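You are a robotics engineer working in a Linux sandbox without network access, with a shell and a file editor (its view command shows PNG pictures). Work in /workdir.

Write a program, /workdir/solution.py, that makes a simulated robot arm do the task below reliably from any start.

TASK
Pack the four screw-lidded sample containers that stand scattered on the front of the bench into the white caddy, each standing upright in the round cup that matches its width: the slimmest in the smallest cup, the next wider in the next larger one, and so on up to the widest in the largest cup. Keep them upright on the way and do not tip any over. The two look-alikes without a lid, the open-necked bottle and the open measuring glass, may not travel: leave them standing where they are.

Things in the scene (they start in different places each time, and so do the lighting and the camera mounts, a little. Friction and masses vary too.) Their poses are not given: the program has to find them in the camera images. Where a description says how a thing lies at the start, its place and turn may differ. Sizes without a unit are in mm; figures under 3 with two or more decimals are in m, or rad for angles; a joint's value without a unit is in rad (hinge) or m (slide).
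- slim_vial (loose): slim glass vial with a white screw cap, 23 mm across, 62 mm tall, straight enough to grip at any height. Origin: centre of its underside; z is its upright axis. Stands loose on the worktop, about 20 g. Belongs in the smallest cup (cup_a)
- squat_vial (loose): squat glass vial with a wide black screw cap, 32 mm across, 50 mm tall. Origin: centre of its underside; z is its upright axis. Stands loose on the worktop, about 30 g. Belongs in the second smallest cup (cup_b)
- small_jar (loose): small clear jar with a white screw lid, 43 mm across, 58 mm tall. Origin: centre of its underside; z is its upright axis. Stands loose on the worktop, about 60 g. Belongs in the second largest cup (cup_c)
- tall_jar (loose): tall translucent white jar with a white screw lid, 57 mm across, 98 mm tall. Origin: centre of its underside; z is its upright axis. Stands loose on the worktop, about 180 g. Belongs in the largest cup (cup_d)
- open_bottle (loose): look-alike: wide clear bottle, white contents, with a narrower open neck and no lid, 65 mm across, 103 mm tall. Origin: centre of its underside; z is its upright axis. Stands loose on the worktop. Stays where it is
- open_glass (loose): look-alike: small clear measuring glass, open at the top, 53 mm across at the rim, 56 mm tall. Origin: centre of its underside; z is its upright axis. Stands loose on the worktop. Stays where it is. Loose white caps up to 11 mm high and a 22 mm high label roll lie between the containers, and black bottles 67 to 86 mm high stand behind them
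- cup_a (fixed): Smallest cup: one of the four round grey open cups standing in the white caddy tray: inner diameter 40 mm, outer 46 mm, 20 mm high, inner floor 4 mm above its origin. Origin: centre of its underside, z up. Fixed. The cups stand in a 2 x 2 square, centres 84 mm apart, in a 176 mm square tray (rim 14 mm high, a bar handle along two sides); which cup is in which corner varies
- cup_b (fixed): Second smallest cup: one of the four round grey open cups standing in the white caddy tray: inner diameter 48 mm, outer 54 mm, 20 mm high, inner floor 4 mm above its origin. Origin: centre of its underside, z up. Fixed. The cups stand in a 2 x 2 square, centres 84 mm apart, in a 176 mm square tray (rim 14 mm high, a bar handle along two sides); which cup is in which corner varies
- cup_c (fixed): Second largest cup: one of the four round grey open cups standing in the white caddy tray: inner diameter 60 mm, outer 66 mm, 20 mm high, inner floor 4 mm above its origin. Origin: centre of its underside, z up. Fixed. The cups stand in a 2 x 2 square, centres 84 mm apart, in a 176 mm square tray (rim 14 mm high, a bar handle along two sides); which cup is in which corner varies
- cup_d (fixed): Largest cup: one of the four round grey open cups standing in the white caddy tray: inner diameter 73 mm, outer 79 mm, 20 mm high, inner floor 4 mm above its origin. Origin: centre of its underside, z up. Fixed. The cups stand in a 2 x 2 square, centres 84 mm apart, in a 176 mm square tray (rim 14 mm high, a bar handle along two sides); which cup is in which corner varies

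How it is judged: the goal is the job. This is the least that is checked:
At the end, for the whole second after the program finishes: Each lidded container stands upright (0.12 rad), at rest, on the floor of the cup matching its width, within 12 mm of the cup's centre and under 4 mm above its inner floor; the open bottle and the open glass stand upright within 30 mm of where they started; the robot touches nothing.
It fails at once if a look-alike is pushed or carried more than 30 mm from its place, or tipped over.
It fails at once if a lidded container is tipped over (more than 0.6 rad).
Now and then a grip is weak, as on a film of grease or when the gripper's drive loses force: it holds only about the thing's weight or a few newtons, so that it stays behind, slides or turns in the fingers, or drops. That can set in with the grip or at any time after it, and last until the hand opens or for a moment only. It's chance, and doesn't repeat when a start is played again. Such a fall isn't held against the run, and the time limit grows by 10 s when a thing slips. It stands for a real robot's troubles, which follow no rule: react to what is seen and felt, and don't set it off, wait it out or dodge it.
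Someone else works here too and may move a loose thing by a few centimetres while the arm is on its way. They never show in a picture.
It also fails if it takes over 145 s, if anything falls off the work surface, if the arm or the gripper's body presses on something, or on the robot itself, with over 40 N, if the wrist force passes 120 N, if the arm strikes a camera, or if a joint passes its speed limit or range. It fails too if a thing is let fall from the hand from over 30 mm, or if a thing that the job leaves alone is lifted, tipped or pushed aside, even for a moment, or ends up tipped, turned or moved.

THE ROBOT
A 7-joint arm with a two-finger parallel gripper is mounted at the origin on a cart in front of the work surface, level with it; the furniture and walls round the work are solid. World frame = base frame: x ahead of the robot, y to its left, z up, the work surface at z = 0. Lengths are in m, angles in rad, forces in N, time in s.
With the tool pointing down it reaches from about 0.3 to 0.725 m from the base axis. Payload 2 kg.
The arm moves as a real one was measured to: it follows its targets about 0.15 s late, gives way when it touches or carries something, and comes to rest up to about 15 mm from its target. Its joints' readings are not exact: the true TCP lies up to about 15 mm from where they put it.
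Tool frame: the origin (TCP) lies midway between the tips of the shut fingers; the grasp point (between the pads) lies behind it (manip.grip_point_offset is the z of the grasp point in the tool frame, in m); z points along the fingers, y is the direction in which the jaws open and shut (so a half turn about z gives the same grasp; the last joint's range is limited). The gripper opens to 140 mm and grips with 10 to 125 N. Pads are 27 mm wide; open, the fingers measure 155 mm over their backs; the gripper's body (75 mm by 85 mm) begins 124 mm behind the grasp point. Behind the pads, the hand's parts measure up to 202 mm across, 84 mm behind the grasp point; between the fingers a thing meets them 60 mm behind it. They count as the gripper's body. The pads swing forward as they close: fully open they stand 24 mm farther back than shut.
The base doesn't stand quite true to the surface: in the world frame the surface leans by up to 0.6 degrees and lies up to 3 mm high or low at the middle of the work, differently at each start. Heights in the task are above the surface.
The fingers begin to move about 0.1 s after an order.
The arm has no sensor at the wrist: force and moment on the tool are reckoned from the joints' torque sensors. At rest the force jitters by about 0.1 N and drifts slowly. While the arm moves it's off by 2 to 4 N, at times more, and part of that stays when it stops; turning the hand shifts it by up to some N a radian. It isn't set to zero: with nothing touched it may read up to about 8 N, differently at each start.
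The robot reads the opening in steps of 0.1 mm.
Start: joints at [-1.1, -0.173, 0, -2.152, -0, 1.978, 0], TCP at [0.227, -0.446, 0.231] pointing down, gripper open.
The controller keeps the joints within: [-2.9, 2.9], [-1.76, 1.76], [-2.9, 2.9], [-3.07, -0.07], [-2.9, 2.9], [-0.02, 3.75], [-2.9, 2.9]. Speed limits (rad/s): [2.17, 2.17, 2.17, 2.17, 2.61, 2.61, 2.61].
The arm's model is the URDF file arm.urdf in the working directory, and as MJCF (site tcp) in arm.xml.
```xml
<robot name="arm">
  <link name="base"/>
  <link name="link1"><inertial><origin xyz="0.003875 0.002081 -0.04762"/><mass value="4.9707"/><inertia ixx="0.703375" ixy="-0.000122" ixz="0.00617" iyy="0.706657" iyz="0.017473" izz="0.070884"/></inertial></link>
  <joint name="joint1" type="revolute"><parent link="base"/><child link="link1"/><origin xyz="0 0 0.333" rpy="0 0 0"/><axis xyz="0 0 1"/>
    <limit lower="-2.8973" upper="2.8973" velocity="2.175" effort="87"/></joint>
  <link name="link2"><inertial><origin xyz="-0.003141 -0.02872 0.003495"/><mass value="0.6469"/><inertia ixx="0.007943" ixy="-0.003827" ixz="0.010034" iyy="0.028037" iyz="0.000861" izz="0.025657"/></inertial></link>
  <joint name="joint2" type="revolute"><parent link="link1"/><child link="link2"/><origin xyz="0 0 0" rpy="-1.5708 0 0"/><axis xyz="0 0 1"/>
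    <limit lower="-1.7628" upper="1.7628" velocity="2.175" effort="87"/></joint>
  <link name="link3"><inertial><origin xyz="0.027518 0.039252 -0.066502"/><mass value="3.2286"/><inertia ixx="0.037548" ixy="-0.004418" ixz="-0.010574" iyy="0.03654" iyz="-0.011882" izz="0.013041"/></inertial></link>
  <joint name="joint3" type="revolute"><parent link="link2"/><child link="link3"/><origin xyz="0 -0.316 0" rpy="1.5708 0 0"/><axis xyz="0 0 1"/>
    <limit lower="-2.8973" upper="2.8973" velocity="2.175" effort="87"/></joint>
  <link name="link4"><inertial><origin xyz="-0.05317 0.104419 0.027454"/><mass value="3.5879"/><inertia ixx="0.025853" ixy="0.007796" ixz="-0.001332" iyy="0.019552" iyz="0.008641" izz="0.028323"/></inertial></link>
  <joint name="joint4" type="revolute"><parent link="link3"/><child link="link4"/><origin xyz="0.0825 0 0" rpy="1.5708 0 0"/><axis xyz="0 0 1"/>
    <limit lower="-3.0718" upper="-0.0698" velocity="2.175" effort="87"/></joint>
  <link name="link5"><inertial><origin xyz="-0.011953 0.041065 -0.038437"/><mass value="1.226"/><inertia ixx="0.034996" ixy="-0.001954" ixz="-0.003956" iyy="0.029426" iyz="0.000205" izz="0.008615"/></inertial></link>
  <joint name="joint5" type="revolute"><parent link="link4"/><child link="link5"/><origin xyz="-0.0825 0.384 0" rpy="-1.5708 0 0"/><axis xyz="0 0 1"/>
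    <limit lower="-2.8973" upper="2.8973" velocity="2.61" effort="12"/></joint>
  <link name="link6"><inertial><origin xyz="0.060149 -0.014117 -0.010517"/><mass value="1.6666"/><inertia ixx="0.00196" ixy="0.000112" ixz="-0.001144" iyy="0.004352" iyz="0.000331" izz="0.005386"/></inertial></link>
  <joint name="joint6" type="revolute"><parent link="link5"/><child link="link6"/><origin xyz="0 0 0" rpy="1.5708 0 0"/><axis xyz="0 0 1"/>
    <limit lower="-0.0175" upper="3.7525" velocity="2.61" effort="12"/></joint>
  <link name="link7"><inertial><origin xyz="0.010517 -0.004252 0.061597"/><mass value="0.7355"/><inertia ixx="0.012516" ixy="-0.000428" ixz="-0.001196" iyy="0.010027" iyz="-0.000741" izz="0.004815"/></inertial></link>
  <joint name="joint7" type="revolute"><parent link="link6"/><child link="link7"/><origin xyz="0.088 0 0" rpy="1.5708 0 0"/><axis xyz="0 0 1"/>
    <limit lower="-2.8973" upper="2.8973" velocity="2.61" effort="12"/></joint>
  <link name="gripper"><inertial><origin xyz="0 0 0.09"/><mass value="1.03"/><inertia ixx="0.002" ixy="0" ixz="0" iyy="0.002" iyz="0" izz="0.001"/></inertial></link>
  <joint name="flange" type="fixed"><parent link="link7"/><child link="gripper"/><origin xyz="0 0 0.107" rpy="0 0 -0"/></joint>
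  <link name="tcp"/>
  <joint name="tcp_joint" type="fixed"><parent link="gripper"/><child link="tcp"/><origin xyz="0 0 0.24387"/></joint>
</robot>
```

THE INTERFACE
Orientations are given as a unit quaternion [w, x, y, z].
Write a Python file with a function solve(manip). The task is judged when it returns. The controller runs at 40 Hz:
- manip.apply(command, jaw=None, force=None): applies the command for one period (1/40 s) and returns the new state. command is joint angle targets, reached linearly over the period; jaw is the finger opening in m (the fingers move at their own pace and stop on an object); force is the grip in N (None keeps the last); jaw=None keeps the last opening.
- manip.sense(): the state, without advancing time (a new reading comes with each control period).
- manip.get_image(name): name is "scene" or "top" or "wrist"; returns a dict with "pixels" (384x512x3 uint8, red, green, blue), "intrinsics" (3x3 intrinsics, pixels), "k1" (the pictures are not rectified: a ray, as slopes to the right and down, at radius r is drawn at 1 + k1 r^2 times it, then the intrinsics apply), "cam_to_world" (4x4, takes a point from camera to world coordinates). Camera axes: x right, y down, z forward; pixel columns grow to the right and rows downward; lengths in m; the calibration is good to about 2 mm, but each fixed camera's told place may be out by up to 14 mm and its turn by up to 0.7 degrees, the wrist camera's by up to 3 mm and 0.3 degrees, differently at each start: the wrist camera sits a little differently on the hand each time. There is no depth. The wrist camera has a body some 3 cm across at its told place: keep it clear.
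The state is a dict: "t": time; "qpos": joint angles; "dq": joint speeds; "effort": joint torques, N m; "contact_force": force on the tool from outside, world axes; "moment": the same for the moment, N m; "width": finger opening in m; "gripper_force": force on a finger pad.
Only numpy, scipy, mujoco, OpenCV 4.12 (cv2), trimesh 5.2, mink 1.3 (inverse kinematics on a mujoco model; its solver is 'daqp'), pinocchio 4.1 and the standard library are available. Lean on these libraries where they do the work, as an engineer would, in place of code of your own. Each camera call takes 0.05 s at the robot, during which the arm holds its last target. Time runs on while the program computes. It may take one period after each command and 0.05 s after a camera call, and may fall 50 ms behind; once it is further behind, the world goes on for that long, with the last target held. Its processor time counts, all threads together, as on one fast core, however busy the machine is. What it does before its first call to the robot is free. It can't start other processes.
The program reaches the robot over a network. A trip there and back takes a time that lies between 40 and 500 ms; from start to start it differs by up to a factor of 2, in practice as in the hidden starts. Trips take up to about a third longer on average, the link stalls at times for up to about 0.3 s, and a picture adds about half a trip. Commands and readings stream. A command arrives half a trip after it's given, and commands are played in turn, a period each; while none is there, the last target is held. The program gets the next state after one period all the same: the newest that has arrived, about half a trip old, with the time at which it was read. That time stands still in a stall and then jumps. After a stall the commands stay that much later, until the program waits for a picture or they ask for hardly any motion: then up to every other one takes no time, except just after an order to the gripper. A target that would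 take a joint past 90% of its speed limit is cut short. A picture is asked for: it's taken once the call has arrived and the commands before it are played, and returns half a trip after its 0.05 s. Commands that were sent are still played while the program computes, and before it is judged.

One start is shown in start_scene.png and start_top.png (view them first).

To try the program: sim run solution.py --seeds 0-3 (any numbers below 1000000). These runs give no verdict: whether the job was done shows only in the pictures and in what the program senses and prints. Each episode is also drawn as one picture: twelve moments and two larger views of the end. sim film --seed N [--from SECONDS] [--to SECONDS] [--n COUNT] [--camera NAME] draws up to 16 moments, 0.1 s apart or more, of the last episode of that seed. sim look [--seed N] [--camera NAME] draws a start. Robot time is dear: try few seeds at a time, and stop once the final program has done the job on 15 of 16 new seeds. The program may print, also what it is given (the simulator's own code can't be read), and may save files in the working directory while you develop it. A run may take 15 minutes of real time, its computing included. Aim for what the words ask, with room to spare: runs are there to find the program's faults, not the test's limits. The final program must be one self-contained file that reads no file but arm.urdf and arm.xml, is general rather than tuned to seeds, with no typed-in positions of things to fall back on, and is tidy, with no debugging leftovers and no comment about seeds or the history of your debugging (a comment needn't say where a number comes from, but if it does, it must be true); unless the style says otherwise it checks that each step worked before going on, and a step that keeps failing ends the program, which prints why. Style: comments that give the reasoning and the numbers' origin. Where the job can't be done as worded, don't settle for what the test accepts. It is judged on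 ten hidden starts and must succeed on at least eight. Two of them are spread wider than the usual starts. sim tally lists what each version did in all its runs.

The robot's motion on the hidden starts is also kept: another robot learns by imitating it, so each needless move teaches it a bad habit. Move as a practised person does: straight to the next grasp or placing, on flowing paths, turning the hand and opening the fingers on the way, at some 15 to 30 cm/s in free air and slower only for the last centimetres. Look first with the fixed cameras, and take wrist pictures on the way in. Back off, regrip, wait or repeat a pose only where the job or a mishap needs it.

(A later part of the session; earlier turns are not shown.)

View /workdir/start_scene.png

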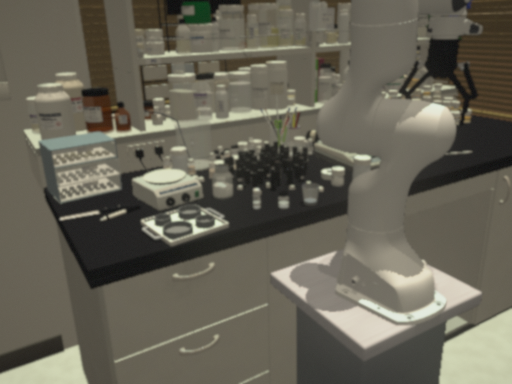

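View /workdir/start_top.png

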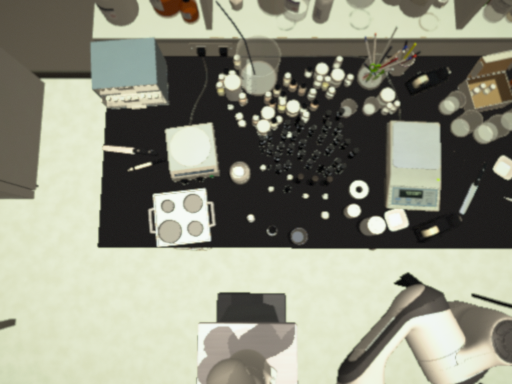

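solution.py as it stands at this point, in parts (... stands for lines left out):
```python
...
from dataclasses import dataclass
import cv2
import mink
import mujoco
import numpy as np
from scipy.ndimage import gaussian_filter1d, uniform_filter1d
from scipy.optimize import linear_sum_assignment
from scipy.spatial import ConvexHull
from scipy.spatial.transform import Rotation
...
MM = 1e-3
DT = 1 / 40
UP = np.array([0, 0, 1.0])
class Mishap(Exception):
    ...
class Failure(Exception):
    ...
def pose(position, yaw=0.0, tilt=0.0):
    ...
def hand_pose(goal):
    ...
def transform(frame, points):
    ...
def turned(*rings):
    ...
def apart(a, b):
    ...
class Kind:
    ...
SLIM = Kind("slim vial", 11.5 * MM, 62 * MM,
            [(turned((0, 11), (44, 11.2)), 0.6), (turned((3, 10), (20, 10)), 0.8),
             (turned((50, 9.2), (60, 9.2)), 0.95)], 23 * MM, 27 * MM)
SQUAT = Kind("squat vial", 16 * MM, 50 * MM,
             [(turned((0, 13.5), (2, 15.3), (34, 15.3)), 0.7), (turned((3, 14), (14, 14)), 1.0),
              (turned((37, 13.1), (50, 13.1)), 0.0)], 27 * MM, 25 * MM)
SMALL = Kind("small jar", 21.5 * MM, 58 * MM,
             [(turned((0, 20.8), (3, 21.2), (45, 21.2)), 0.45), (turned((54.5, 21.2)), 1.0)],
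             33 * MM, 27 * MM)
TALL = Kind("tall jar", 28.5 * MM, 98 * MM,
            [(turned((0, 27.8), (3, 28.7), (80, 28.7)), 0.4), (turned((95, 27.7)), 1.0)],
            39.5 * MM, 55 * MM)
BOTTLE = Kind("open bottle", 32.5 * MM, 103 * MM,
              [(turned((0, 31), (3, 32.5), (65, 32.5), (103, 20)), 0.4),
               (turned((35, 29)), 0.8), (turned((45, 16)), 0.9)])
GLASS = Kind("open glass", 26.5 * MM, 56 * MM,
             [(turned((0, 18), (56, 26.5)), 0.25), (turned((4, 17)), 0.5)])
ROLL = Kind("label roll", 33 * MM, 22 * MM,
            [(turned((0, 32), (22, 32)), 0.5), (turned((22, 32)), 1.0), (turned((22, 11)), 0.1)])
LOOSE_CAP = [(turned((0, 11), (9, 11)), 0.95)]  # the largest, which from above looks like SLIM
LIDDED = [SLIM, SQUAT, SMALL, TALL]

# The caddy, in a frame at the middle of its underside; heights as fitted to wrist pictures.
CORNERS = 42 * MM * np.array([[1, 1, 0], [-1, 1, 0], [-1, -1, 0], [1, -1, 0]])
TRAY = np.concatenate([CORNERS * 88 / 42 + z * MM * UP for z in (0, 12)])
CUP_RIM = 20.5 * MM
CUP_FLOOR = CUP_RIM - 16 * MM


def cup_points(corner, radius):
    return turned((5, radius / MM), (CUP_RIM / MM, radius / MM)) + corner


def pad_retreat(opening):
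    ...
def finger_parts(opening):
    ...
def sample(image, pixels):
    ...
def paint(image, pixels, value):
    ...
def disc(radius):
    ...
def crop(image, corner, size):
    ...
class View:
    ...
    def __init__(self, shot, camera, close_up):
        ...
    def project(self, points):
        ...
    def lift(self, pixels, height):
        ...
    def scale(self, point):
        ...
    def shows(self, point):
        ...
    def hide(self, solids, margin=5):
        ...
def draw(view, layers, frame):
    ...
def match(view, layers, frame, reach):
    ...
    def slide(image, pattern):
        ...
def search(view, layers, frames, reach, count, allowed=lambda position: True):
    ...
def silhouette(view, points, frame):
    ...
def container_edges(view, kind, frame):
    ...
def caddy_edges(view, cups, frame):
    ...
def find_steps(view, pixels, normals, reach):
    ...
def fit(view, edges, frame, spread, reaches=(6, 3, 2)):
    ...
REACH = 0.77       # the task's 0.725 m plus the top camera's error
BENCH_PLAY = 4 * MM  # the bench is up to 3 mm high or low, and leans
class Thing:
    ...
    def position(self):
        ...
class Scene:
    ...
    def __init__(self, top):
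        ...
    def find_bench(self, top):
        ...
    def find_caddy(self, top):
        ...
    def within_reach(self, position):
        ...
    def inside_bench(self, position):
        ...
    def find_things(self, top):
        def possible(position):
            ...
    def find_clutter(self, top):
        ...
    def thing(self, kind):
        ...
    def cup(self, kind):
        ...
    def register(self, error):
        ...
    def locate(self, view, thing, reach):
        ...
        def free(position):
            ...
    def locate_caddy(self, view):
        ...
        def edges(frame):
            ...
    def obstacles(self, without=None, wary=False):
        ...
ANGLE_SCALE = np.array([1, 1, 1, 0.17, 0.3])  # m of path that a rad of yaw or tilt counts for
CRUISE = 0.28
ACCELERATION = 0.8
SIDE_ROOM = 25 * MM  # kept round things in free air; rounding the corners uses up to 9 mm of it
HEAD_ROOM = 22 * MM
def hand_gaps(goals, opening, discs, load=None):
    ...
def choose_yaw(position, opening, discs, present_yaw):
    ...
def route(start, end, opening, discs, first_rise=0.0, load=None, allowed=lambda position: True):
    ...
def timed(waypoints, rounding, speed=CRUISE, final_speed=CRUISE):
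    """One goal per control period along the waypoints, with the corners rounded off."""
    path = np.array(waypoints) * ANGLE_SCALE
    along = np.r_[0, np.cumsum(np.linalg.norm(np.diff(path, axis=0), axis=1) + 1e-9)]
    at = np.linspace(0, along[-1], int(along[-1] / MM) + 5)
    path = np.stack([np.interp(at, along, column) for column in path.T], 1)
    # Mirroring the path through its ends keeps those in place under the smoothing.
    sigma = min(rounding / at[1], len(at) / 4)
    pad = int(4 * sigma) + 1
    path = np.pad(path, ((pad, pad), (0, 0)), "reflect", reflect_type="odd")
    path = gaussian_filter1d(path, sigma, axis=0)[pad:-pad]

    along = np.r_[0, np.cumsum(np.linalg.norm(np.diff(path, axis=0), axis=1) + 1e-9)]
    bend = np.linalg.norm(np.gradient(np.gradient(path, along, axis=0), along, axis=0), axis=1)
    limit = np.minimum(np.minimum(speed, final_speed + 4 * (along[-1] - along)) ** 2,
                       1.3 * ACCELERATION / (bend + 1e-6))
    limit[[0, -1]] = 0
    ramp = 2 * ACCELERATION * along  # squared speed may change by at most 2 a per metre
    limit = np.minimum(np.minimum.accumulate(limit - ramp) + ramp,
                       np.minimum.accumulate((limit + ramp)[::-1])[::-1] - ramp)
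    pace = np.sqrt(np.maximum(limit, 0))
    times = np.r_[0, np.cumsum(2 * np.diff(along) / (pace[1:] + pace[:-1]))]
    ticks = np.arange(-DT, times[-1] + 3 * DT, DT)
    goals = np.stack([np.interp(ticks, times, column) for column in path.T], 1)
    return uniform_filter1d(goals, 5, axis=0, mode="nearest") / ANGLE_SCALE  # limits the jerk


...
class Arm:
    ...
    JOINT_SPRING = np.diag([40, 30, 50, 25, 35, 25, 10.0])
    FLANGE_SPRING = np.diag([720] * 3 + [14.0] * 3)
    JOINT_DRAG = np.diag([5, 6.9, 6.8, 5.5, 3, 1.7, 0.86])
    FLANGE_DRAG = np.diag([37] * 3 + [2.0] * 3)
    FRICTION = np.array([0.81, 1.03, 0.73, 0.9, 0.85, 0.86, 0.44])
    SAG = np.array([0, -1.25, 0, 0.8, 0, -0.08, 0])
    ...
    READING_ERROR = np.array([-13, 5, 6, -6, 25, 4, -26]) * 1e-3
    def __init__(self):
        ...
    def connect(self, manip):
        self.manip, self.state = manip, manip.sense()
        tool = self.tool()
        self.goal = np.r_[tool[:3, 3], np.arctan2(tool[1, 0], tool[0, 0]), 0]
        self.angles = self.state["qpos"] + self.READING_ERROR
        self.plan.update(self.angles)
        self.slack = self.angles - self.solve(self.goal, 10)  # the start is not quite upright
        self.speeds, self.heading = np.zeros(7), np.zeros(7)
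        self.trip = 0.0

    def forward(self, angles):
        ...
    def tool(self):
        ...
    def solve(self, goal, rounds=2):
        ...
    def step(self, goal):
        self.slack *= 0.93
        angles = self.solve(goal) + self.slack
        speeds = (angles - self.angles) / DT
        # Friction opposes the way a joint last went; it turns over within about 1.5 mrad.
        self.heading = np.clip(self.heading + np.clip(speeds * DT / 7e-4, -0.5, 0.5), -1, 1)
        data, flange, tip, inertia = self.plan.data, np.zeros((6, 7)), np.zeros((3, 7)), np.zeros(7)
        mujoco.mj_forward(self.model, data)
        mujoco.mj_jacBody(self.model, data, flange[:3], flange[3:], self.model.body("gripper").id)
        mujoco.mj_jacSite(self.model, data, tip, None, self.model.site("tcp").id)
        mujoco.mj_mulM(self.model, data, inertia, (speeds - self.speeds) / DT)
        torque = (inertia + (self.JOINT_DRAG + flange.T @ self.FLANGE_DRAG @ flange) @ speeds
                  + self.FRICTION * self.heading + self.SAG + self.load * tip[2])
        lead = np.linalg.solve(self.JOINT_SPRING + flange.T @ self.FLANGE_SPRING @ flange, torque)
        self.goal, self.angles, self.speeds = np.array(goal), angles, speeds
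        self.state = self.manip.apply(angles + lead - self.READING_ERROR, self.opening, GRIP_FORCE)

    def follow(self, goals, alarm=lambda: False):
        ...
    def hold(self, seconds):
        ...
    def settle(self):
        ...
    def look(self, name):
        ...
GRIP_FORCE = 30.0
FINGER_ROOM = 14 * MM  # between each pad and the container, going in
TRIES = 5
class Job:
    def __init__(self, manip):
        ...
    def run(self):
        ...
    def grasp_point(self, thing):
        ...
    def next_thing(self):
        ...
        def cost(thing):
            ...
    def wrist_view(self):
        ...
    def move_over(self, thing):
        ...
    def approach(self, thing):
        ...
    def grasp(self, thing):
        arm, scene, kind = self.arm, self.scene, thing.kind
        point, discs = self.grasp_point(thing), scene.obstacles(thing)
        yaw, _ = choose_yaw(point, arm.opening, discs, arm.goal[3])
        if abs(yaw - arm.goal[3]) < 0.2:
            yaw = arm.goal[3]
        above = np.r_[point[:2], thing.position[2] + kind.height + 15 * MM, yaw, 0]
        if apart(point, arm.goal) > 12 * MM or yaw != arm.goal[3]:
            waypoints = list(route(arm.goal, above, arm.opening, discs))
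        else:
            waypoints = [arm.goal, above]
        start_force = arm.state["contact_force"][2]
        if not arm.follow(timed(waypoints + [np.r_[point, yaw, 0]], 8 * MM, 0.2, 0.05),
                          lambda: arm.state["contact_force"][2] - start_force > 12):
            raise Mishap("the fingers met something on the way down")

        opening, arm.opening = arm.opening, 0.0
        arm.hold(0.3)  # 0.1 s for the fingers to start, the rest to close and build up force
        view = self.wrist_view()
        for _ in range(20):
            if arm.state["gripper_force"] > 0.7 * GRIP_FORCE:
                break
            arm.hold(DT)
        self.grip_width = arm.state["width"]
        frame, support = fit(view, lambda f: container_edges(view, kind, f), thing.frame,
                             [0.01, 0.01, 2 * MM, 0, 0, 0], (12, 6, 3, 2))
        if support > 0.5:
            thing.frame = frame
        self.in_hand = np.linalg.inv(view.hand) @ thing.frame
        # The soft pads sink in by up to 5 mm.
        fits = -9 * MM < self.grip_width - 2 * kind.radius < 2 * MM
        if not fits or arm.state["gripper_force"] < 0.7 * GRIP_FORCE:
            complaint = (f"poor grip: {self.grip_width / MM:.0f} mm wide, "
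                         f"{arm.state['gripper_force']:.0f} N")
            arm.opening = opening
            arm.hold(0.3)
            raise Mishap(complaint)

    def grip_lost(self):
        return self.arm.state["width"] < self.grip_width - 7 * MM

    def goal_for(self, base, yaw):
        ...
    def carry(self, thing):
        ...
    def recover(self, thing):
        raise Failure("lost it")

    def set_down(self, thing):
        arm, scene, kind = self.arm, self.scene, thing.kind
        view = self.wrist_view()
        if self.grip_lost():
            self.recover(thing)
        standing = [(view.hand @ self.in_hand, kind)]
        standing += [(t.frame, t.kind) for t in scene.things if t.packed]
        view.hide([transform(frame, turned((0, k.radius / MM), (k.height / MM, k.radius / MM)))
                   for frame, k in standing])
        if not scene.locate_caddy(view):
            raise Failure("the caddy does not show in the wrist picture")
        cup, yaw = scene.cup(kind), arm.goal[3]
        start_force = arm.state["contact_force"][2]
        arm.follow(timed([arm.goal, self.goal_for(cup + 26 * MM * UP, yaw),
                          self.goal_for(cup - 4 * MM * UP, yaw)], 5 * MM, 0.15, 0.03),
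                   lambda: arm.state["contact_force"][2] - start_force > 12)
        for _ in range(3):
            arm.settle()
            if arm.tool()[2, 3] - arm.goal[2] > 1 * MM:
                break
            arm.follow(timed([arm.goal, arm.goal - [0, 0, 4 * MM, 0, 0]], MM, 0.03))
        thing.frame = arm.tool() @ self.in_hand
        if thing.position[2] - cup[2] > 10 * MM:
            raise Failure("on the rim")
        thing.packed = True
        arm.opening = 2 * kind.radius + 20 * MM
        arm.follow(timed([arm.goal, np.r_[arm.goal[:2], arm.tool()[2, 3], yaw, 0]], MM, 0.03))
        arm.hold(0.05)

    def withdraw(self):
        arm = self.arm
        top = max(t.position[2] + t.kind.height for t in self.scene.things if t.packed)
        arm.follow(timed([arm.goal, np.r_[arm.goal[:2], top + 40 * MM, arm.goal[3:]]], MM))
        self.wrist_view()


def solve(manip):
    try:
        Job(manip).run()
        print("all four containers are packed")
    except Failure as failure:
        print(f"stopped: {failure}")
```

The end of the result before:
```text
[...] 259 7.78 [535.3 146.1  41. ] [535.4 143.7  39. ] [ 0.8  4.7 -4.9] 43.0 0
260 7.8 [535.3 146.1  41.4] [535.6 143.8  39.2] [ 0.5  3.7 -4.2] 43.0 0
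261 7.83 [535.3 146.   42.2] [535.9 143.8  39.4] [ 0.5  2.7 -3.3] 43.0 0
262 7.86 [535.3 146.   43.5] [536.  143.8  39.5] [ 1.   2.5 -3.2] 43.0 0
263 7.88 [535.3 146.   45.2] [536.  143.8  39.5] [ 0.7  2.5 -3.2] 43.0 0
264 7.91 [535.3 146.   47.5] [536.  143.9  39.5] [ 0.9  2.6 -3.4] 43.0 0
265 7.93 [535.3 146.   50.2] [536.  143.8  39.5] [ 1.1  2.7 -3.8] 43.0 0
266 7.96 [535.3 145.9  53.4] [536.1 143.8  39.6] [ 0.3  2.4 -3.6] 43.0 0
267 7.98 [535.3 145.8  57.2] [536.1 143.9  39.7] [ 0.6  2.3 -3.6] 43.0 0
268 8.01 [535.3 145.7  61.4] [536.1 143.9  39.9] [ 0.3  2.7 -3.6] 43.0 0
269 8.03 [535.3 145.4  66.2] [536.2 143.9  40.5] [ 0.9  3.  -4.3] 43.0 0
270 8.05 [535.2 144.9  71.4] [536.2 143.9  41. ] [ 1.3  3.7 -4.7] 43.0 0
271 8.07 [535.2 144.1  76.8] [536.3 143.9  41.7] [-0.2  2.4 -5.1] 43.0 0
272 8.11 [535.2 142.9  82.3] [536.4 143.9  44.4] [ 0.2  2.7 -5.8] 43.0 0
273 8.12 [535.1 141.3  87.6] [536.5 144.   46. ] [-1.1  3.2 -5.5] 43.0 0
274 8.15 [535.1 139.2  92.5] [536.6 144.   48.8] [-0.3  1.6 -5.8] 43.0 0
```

```bash
cd /workdir; python - <<'EOF'
s=open('solution.py').read()
s=s.replace("""        data, flange, tip, inertia =""","""        # Once a joint has been meant to rest for longer than any lag, its reading can be trusted:
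        # lean on the friction towards the wanted angle, or the joint would slowly creep away.
        self.rested = np.where(abs(speeds) < 0.003, self.rested + DT, 0)
        error = angles - self.READING_ERROR - self.state["qpos"]
        self.heading += (self.rested > 0.9) * 0.2 * (np.clip(error / 0.003, -1, 1) - self.heading)
        data, flange, tip, inertia =""")
s=s.replace("self.speeds, self.heading = np.zeros(7), np.zeros(7)","self.speeds, self.heading, self.rested = np.zeros((3, 7))")
s=s.replace("""    limit = np.minimum(np.minimum(speed, final_speed + 4 * (along[-1] - along)) ** 2,
                       1.3 * ACCELERATION / (bend + 1e-6))
""","""    limit = np.minimum(np.where(along[-1] - along < 12 * MM, final_speed, speed) ** 2,
                       1.3 * ACCELERATION / (bend + 1e-6))
""")
s=s.replace("8 * MM, 0.2, 0.05)","8 * MM, 0.2, 0.08)").replace("5 * MM, 0.15, 0.03)","5 * MM, 0.15, 0.035)")
s=s.replace("""CUP_RIM = 20.5 * MM
CUP_FLOOR = CUP_RIM - 16 * MM
""","""CUP_RIM = 20.5 * MM
CUP_FLOOR = 7 * MM
""")
s=s.replace("""        arm.follow(timed([arm.goal, np.r_[arm.goal[:2], arm.tool()[2, 3], yaw, 0]], MM, 0.03))
        arm.hold(0.05)
""","""        arm.follow(np.linspace(arm.goal, np.r_[arm.goal[:2], arm.tool()[2, 3], yaw, 0], 5))
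        arm.hold(0.1)
""")
s=s.replace("""        raise Failure("lost it")
""","""        arm = self.arm
        print("lost at", arm.state["t"], self.lost_at)
        thing.frame = pose(self.lost_at * [1, 1, 0])
        arm.opening = 0.12
        arm.follow(timed(route(arm.goal, np.r_[self.lost_at[:2], 0.17, arm.goal[3], 0], 0.12,
                               self.scene.obstacles(wary=True)), 22 * MM))
        view = self.wrist_view()
        arm.look("top"); arm.look("scene")
        if not self.scene.locate(view, thing, 80 * MM):
            raise Failure("lost it")
        raise Mishap("it slipped")
""")
s=s.replace("""        return self.arm.state["width"] < self.grip_width - 7 * MM
""","""        self.lost_at = self.arm.tool()[:3, 3]
        return self.arm.state["width"] < self.grip_width - 7 * MM
""")
open('solution.py','w').write(s)
EOF
sim run dev/wrap.py --seeds 1-6 | tee /tmp/o; cd dev; python show.py $(grep tag /tmp/o | awk '{print $2}')
```

```text
seed 1: ran (34.11 s, 0.22 s of it while the program computed)
  peaks (forces smoothed over 0.04 s; joint_speed as a share of its limit): {'wrist_N': 10.13, 'joint_speed': 0.33}
  printed:
    all four containers are packed
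    tag 3713
seed 2: ran (32.87 s, 0.22 s of it while the program computed)
  peaks (forces smoothed over 0.04 s; joint_speed as a share of its limit): {'wrist_N': 15.76, 'joint_speed': 0.56}; upsets: ['slim_vial was moved 19 mm at 5.1 s']
  printed:
    all four containers are packed
    tag 1320
seed 3: ran (30.77 s, 0.24 s of it while the program computed)
  peaks (forces smoothed over 0.04 s; joint_speed as a share of its limit): {'wrist_N': 14.79, 'joint_speed': 0.48}; upsets: ['slim_vial was moved 25 mm at 1.9 s']
  printed:
    all four containers are packed
    tag 0331
seed 4: ran (39.44 s, 0.23 s of it while the program computed)
  peaks (forces smoothed over 0.04 s; joint_speed as a share of its limit): {'wrist_N': 9.13, 'joint_speed': 0.45}
  printed:
    lost at 21.6917 [ 0.47501967 -0.17035892  0.05831852]
    squat vial: it slipped
    all four containers are packed
    tag 3854
seed 5: ran (9.64 s, 0.21 s of it while the program computed)
  peaks (forces smoothed over 0.04 s; joint_speed as a share of its limit): {'wrist_N': 16.55, 'joint_speed': 0.4}
  printed:
    stopped: on the rim
    tag 0377
seed 6: ran (43.53 s, 0.22 s of it while the program computed)
  peaks (forces smoothed over 0.04 s; joint_speed as a share of its limit): {'wrist_N': 6.97, 'joint_speed': 0.37}
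  printed:
    lost at 12.6917 [0.57892935 0.04592266 0.06533211]
    small jar: it slipped
    lost at 17.4667 [0.57788343 0.05112351 0.08453596]
    small jar: it slipped
    all four containers are packed
    tag 5420
seed 1 drawn, picture: /workdir/pics/film_28_1.png
seed 2 drawn, picture: /workdir/pics/film_28_2.png
seed 3 drawn, picture: /workdir/pics/film_28_3.png
seed 4 drawn, picture: /workdir/pics/film_28_4.png
seed 5 drawn, picture: /workdir/pics/film_28_5.png
seed 6 drawn, picture: /workdir/pics/film_28_6.png
6 run
== 3713
approach  squat vial    0-  66 t=  2.2 goal[ 490.4 -297.3   80. ] yaw -1.09 pos[ 495.8 -326.5    0. ] err[-0.6 -1.1 -0.1] sup[1.0, 1.0]
grasp     squat vial   66- 111 t=  3.4 goal[ 495.8 -326.5   25. ] yaw -1.09 inhand[ 0.3  2.7 25.3] err[-0.1 -0.6 -0.7] w 27.4 F 29 sup[0.87]
carry     squat vial  111- 235 t=  6.7 goal[554.5 315.4  67.8] yaw -1.08 w 27.4..27.4 Fmin 29 zmax 150
set_down  squat vial  235- 285 t=  8.1 goal[562.1 314.6  33.9] yaw -1.08 off[-0.3 -0.6 -0.5] caddy[509.9 345.4   2.1] dF 7.5 sup[0.83, 0.83]
approach  slim vial   285- 369 t= 10.4 goal[511.  -79.6  92. ] yaw -1.05 pos[514.3 -80.   -0.9] err[-0.4 -0.3 -0.3] sup[0.88, 1.0, 0.17]
grasp     slim vial   369- 411 t= 11.5 goal[514.3 -80.   26.1] yaw -1.05 inhand[ 1.3  3.2 28.3] err[-0.4 -0.4 -0. ] w 20.6 F 30 sup[0.78]
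carry     slim vial   411- 496 t= 13.8 goal[479.8 298.2  72.9] yaw -1.05 w 20.6..20.6 Fmin 30 zmax 103
set_down  slim vial   496- 556 t= 15.5 goal[479.9 298.1  36.4] yaw -1.05 off[-0.3 -0.4 -0.3] caddy[510.1 345.3   1.5] dF 18.3 sup[0.9]
approach  small jar   556- 637 t= 17.8 goal[438.4 -40.2  86.4] yaw -1.19 pos[438.4 -39.9   0.7] err[-0.6 -0.  -1.4] sup[1.0, 0.28, 0.98]
grasp     small jar   637- 677 t= 18.8 goal[438.4 -39.9  27.7] yaw -1.19 inhand[-0.6  2.4 26.3] err[-0.4 -0.4 -0.2] w 38.0 F 30 sup[1.0]
carry     small jar   677- 775 t= 21.5 goal[462.7 378.   70.2] yaw -1.16 w 38.0..38.0 Fmin 30 zmax 153
set_down  small jar   775- 826 t= 22.9 goal[462.4 378.   37.9] yaw -1.16 off[-0.7 -0.4  3.5] caddy[509.8 345.2   1.1] dF 25.5 sup[0.91]
approach  tall jar    826- 935 t= 25.9 goal[ 455.5 -191.3  129.3] yaw -1.15 pos[ 455.7 -191.6   -0.3] err[-0.2 -0.5 -0.3] sup[1.0]
grasp     tall jar    935- 979 t= 27.0 goal[ 455.7 -191.6   54.7] yaw -1.15 inhand[-0.3  2.5 54.2] err[-0.5 -0.4  0. ] w 52.7 F 31 sup[0.94]
carry     tall jar    979-1099 t= 30.3 goal[543.8 396.9  97.8] yaw -0.62 w 52.3..52.7 Fmin 28 zmax 180
set_down  tall jar   1099-1150 t= 31.8 goal[545.6 397.1  67.9] yaw -0.62 off[0.8 0.7 4.1] caddy[511.7 345.3   2.6] dF 11.0 sup[0.98]
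withdraw  None       1150-1180 t= 32.6 goal[545.6 397.1 151.7] yaw -0.62 sup[]
== 1320
approach  small jar     0-  56 t=  2.0 goal[ 452.  -400.6   88. ] yaw -1.08 pos[ 439.  -409.4   -1.4] err[-0.8 -1.7 -0.3] sup[1.0, 0.9, 0.74]
grasp     small jar    56-  99 t=  3.1 goal[ 439.  -409.4   25.6] yaw -1.08 inhand[-0.  -0.4 26.9] err[-0.6 -1.1 -0.3] w 36.9 F 30 sup[1.0]
carry     small jar    99- 239 t=  6.8 goal[561.9 351.6  69.4] yaw -1.04 w 36.5..36.9 Fmin 27 zmax 152
set_down  small jar   239- 288 t=  8.2 goal[565.2 344.1  43.7] yaw -1.04 off[ 0.5 -0.9  8.2] caddy[515.4 312.6   1.6] dF 32.6 sup[0.86, 0.85]
approach  squat vial  288- 363 t= 10.4 goal[519.2  76.2  84. ] yaw 0.05 pos[521.5  77.8   0.3] err[ 0.1 -1.3 -0.5] sup[0.89, 0.9, 0.98]
grasp     squat vial  363- 417 t= 11.8 goal[521.5  77.8  25.3] yaw 0.40 inhand[-0.2 -1.1 24.9] err[-0.1  0.3 -0.2] w 28.0 F 29 sup[0.91]
carry     squat vial  417- 478 t= 13.5 goal[547.8 261.4  69. ] yaw 0.40 w 28.0..28.0 Fmin 29 zmax 103
set_down  squat vial  478- 528 t= 15.0 goal[548.8 265.5  36.8] yaw 0.40 off[0.5 0.7 2.1] caddy[516.3 316.6   2.8] dF 9.6 sup[0.79]
approach  slim vial   528- 597 t= 17.0 goal[489.6  21.7  92.4] yaw 1.09 pos[488.3  24.   -2.7] err[-1.4 -0.5 -0.1] sup[0.93, 0.97]
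grasp     slim vial   597- 639 t= 18.0 goal[488.3  24.   24.3] yaw 1.09 inhand[ 1.4 -0.7 29.4] err[-0.8 -0.2 -0.4] w 20.6 F 30 sup[1.0]
carry     slim vial   639- 716 t= 20.2 goal[484.3 365.2  74.8] yaw 1.10 w 20.6..20.6 Fmin 30 zmax 78
set_down  slim vial   716- 770 t= 21.9 goal[482.4 366.2  37. ] yaw 1.10 off[-0.2  0.3 -2.8] caddy[514.3 317.6   3.3] dF 17.0 sup[0.91]
approach  tall jar    770- 876 t= 24.8 goal[ 468.9 -177.1  128. ] yaw 1.09 pos[ 466.1 -171.7   -4. ] err[-1.1  0.8 -0.6] sup[1.0, 0.96, 0.32]
grasp     tall jar    876- 920 t= 25.9 goal[ 466.1 -171.7   51. ] yaw 1.09 inhand[ 0.7 -1.1 54.8] err[-1.7  0.5 -0.7] w 52.7 F 31 sup[1.0]
carry     tall jar    920-1020 t= 28.8 goal[464.8 284.6 100.7] yaw 1.10 w 52.7..52.7 Fmin 31 zmax 178
set_down  tall jar   1020-1072 t= 30.3 goal[464.9 284.9  64.2] yaw 1.10 off[-0.4 -0.2 -0.3] caddy[514.4 317.8   2.7] dF 7.5 sup[0.9]
withdraw  None       1072-1102 t= 31.1 goal[464.9 284.9 147.4] yaw 1.10 sup[]
== 0331
approach  squat vial    0-  86 t=  2.8 goal[487.8 -75.8  84. ] yaw -1.10 pos[485.2 -71.9   1. ] err[-0.4 -1.2 -0.2] sup[1.0, 1.0, 0.23]
grasp     squat vial   86- 126 t=  3.8 goal[485.2 -71.9  26. ] yaw -1.10 inhand[-1.1  0.1 24.3] err[-0.3 -0.4 -0.1] w 27.5 F 29 sup[1.0]
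carry     squat vial  126- 190 t=  5.7 goal[447.2 152.4  66.8] yaw -1.07 w 27.5..27.5 Fmin 29 zmax 106
set_down  squat vial  190- 243 t=  7.2 goal[452.2 151.9  36. ] yaw -1.07 off[ 0.4 -0.3  4.7] caddy[492.4 196.    0. ] dF 26.5 sup[0.85, 0.85]
approach  small jar   243- 292 t=  8.8 goal[450.4   5.3  86.5] yaw -0.79 pos[450.8   5.4  -2.7] err[-1.6 -0.5  0.4] sup[1.0]
grasp     small jar   292- 333 t=  9.8 goal[450.8   5.4  24.3] yaw -0.79 inhand[ 0.6  0.1 27.4] err[-0.  -0.6 -0.2] w 36.9 F 30 sup[1.0]
carry     small jar   333- 403 t= 11.8 goal[532.8 239.6  69.9] yaw -0.78 w 36.9..36.9 Fmin 30 zmax 111
set_down  small jar   403- 456 t= 13.4 goal[533.3 239.8  36.2] yaw -0.78 off[-0.3 -0.5  1.2] caddy[492.8 196.2   0.6] dF 9.8 sup[0.95]
approach  slim vial   456- 516 t= 15.2 goal[526.6  15.1  89.7] yaw -0.77 pos[525.4  15.7   2.9] err[-0.3 -0.3 -0.4] sup[1.0, 0.03]
grasp     slim vial   516- 557 t= 16.2 goal[525.4  15.7  29.9] yaw -0.77 inhand[-1.7  0.4 25.4] err[-0.  -0.8 -0.3] w 20.0 F 31 sup[1.0]
carry     slim vial   557- 606 t= 17.7 goal[537.5 154.5  68.4] yaw -0.77 w 20.0..20.0 Fmin 31 zmax 83
set_down  slim vial   606- 658 t= 19.3 goal[537.5 154.6  40.1] yaw -0.77 off[0.9 0.  7.7] caddy[492.8 196.3   0. ] dF 46.5 sup[0.99]
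approach  tall jar    658- 766 t= 22.2 goal[ 564.9 -397.4  128. ] yaw -1.06 pos[ 558.  -396.5   -1.9] err[ 0.2 -1.1 -0.7] sup[1.0, 0.16, 0.95]
grasp     tall jar    766- 816 t= 23.5 goal[ 558.  -396.5   53.1] yaw -1.27 inhand[-0.2  0.1 56.1] err[-0.6 -0.9 -0.1] w 53.7 F 31 sup[0.98]
carry     tall jar    816- 942 t= 26.9 goal[449.8 237.1  98.6] yaw -0.76 w 53.7..53.7 Fmin 31 zmax 171
set_down  tall jar    942- 993 t= 28.4 goal[449.8 236.9  62.9] yaw -0.76 off[-0.9 -0.7 -0.9] caddy[492.8 196.2   0.8] dF 13.1 sup[0.95]
withdraw  None        993-1023 t= 29.2 goal[449.8 236.9 144.9] yaw -0.76 sup[]
== 3854
approach  slim vial     0-  90 t=  3.0 goal[ 601.6 -347.6  117. ] yaw 0.58 pos[ 613. -360.   -0.] err[-0.5 -0.9 -0.9] sup[0.97]
grasp     slim vial    90- 141 t=  4.3 goal[ 613. -360.   27.] yaw 0.58 inhand[ 3.3  0.2 30. ] err[-1.3 -0.7  0. ] w 20.4 F 30 sup[1.0]
carry     slim vial   141- 275 t=  8.2 goal[466.4 281.2  72.5] yaw 0.54 w 20.4..20.4 Fmin 29 zmax 150
set_down  slim vial   275- 329 t=  9.8 goal[472.8 278.5  35.7] yaw 0.54 off[ 0.5 -0.4 -2.6] caddy[507.5 229.8   1.3] dF 17.4 sup[0.92, 0.92]
approach  small jar   329- 404 t= 12.1 goal[473.3 -54.7 120. ] yaw 0.53 pos[471.  -56.5   1.9] err[-0.8 -0.2 -0. ] sup[1.0, 1.0, 1.0]
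grasp     small jar   404- 451 t= 13.3 goal[471.  -56.5  28.9] yaw 0.53 inhand[ 0.7  0.3 26.4] err[-0.6 -0.4  0.1] w 37.1 F 30 sup[1.0]
carry     small jar   451- 527 t= 15.5 goal[538.5 179.5  70.3] yaw 0.52 w 37.1..37.1 Fmin 30 zmax 148
set_down  small jar   527- 579 t= 17.1 goal[538.  179.7  38.7] yaw 0.52 off[0.6 0.  3.2] caddy[507.1 230.    2. ] dF 6.7 sup[0.97]
approach  squat vial  579- 659 t= 19.5 goal[ 476.  -174.7   80. ] yaw 0.50 pos[ 475.6 -173.5    0.4] err[-0.4 -0.4  0.2] sup[1.0, 1.0]
grasp     squat vial  659- 699 t= 20.5 goal[ 475.6 -173.5   25.4] yaw 0.50 inhand[ 1.4  0.9 25.5] err[-0.5 -0.4 -0.4] w 27.5 F 31 sup[1.0]
recover   squat vial  733- 768 t= 22.6 goal[ 475.  -170.4  170. ] yaw 0.50 sup[1.0, 0.19]
carry     squat vial  699- 768 t= 22.6 goal[ 475.  -170.4  170. ] yaw 0.50 w 0.0..120.0 Fmin 0 zmax 170
approach  squat vial  768- 799 t= 24.6 goal[ 475.4 -171.9   80.3] yaw 0.50 pos[ 475.2 -171.9    0.5] err[-0.2 -0.4 -0.5] sup[0.95]
grasp     squat vial  799- 839 t= 25.6 goal[ 475.2 -171.9   25.5] yaw 0.50 inhand[ 1.   0.8 25.4] err[-0.4 -0.3 -0.4] w 27.6 F 29 sup[0.9]
carry     squat vial  839- 920 t= 28.0 goal[455.6 198.5  69.9] yaw 0.51 w 27.6..27.6 Fmin 29 zmax 98
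set_down  squat vial  920- 973 t= 29.7 goal[455.7 198.4  34.6] yaw 0.51 off[ 0.6  0.3 -0.1] caddy[507.2 229.9   2.3] dF 12.4 sup[0.98]
approach  tall jar    973-1031 t= 31.5 goal[539.1  -2.9 129.9] yaw 0.49 pos[539.4  -2.8   1.5] err[-0.1 -0.3 -0.5] sup[1.0, 0.86, 0.23]
grasp     tall jar   1031-1074 t= 32.5 goal[539.4  -2.8  56.5] yaw 0.49 inhand[ 0.2  0.9 54.5] err[-0.4 -0.3  0.1] w 52.9 F 31 sup[1.0]
carry     tall jar   1074-1147 t= 34.7 goal[556.7 262.4  99.2] yaw 0.54 w 52.9..52.9 Fmin 31 zmax 147
set_down  tall jar   1147-1209 t= 36.8 goal[556.9 262.2  66.4] yaw 0.54 off[-0.3  0.4  3. ] caddy[507.4 229.8   1.9] dF 14.8 sup[1.0]
withdraw  None       1209-1239 t= 37.5 goal[556.9 262.2 150. ] yaw 0.54 sup[]
== 0377
approach  squat vial    0-  65 t=  2.2 goal[ 512.5 -372.5   80. ] yaw -1.08 pos[ 511.  -378.2   -0.7] err[-0.5 -1.8 -0.4] sup[0.98]
grasp     squat vial   65- 112 t=  3.4 goal[ 511.  -378.2   24.3] yaw -0.84 inhand[-0.5 -0.3 25.4] err[-0.3 -1.  -0.7] w 28.2 F 29 sup[0.82]
carry     squat vial  112- 245 t=  7.0 goal[461.8 341.3  67.9] yaw -0.81 w 25.5..30.5 Fmin 0 zmax 150
set_down  squat vial  245- 285 t=  8.2 goal[466.6 340.6  34.4] yaw -0.81 off[ 1.   1.2 10.4] caddy[503.  294.4   2.5] dF 43.7 sup[0.98, 0.98]
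== 5420
approach  slim vial     0-  73 t=  2.7 goal[ 463.5 -177.2   92. ] yaw -1.07 pos[ 462.4 -177.5    1.2] err[-0.6 -1.4 -0.1] sup[0.93, 0.0, 0.93]
grasp     slim vial    73- 114 t=  3.7 goal[ 462.4 -177.5   28.2] yaw -1.07 inhand[-0.8 -0.5 25.8] err[-0.2 -0.4 -0. ] w 20.6 F 30 sup[1.0]
carry     slim vial   114- 221 t=  6.7 goal[463.5 375.3  68.3] yaw -1.07 w 20.6..20.6 Fmin 30 zmax 106
set_down  slim vial   221- 279 t=  8.3 goal[472.  371.4  39.6] yaw -1.07 off[ 0.  -1.2  0.6] caddy[510.8 327.4   6.2] dF 13.5 sup[0.92, 0.92]
approach  small jar   279- 360 t= 10.6 goal[576.7  52.   88. ] yaw -1.61 pos[578.5  46.8   3.6] err[-0.5 -0.4 -1.9] sup[1.0]
grasp     small jar   360- 400 t= 11.6 goal[578.5  46.8  30.6] yaw -1.61 inhand[-1.5 -0.9 25.1] err[-0.8 -1.  -0.6] w 37.2 F 30 sup[1.0]
recover   small jar   432- 463 t= 13.5 goal[578.9  45.9 170. ] yaw -1.59 sup[1.0, 0.28]
carry     small jar   400- 463 t= 13.5 goal[578.9  45.9 170. ] yaw -1.59 w 0.0..103.6 Fmin 0 zmax 170
approach  small jar   463- 493 t= 15.3 goal[578.8  46.5  89.2] yaw -1.52 pos[579.2  46.9   3.1] err[-0.4 -0.6 -0.9] sup[1.0, 0.11, 1.0]
grasp     small jar   493- 534 t= 16.3 goal[579.2  46.9  30.1] yaw -1.52 inhand[-0.4 -0.7 25.3] err[-0.8 -0.2 -0.5] w 38.0 F 30 sup[1.0]
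recover   small jar   570- 603 t= 18.3 goal[577.9  51.1 170. ] yaw -1.50 sup[1.0, 0.29]
carry     small jar   534- 603 t= 18.3 goal[577.9  51.1 170. ] yaw -1.50 w 0.0..109.9 Fmin 0 zmax 170
approach  small jar   603- 633 t= 20.1 goal[579.6  47.   89.6] yaw -1.62 pos[579.6  47.2   3. ] err[-0.5 -0.3 -0.9] sup[1.0, 1.0, 0.16]
grasp     small jar   633- 674 t= 21.2 goal[579.6  47.2  30. ] yaw -1.62 inhand[-0.8 -0.8 25.3] err[-0.9 -0.5 -0.5] w 38.1 F 30 sup[1.0]
carry     small jar   674- 740 t= 23.2 goal[548.9 281.5  74. ] yaw -1.43 w 38.1..38.1 Fmin 30 zmax 111
set_down  small jar   740- 791 t= 24.7 goal[548.1 281.5  40.4] yaw -1.43 off[-1.  -0.6  1.2] caddy[510.  327.4   6.9] dF 6.7 sup[0.88]
approach  squat vial  791- 863 t= 26.8 goal[622.   -8.9  79.8] yaw -1.41 pos[621.7  -6.5   1.5] err[-0.8 -1.8 -0.1] sup[1.0, 0.88]
grasp     squat vial  863- 902 t= 27.8 goal[621.7  -6.5  26.5] yaw -1.41 inhand[ 0.6 -0.9 25.3] err[-0.5 -0.2 -0.6] w 28.4 F 29 sup[1.0]
carry     squat vial  902- 990 t= 30.3 goal[554.  366.5  74.7] yaw -1.32 w 28.4..28.4 Fmin 29 zmax 120
set_down  squat vial  990-1041 t= 31.8 goal[554.2 366.4  37.5] yaw -1.32 off[-1.1 -0.6 -1.9] caddy[510.2 327.3   7.1] dF 21.4 sup[0.95]
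approach  tall jar   1041-1170 t= 35.4 goal[ 447.2 -330.1  128. ] yaw -1.29 pos[ 441.8 -327.2    3.5] err[-0.3 -0.8 -0.4] sup[1.0, 0.89, 0.29]
grasp     tall jar   1170-1213 t= 36.4 goal[ 441.8 -327.2   58.5] yaw -1.29 inhand[-0.3 -0.4 54.3] err[-0.5 -0.6 -0.1] w 52.9 F 31 sup[0.79]
carry     tall jar   1213-1332 t= 39.6 goal[465.1 288.  103.9] yaw -0.84 w 52.9..52.9 Fmin 31 zmax 138
set_down  tall jar   1332-1383 t= 41.2 goal[465.6 288.8  69.6] yaw -0.84 off[-0.5 -0.4  1.4] caddy[510.8 328.    6.8] dF 12.2 sup[0.96]
withdraw  None       1383-1413 t= 41.9 goal[465.6 288.8 153.2] yaw -0.84 sup[]
```

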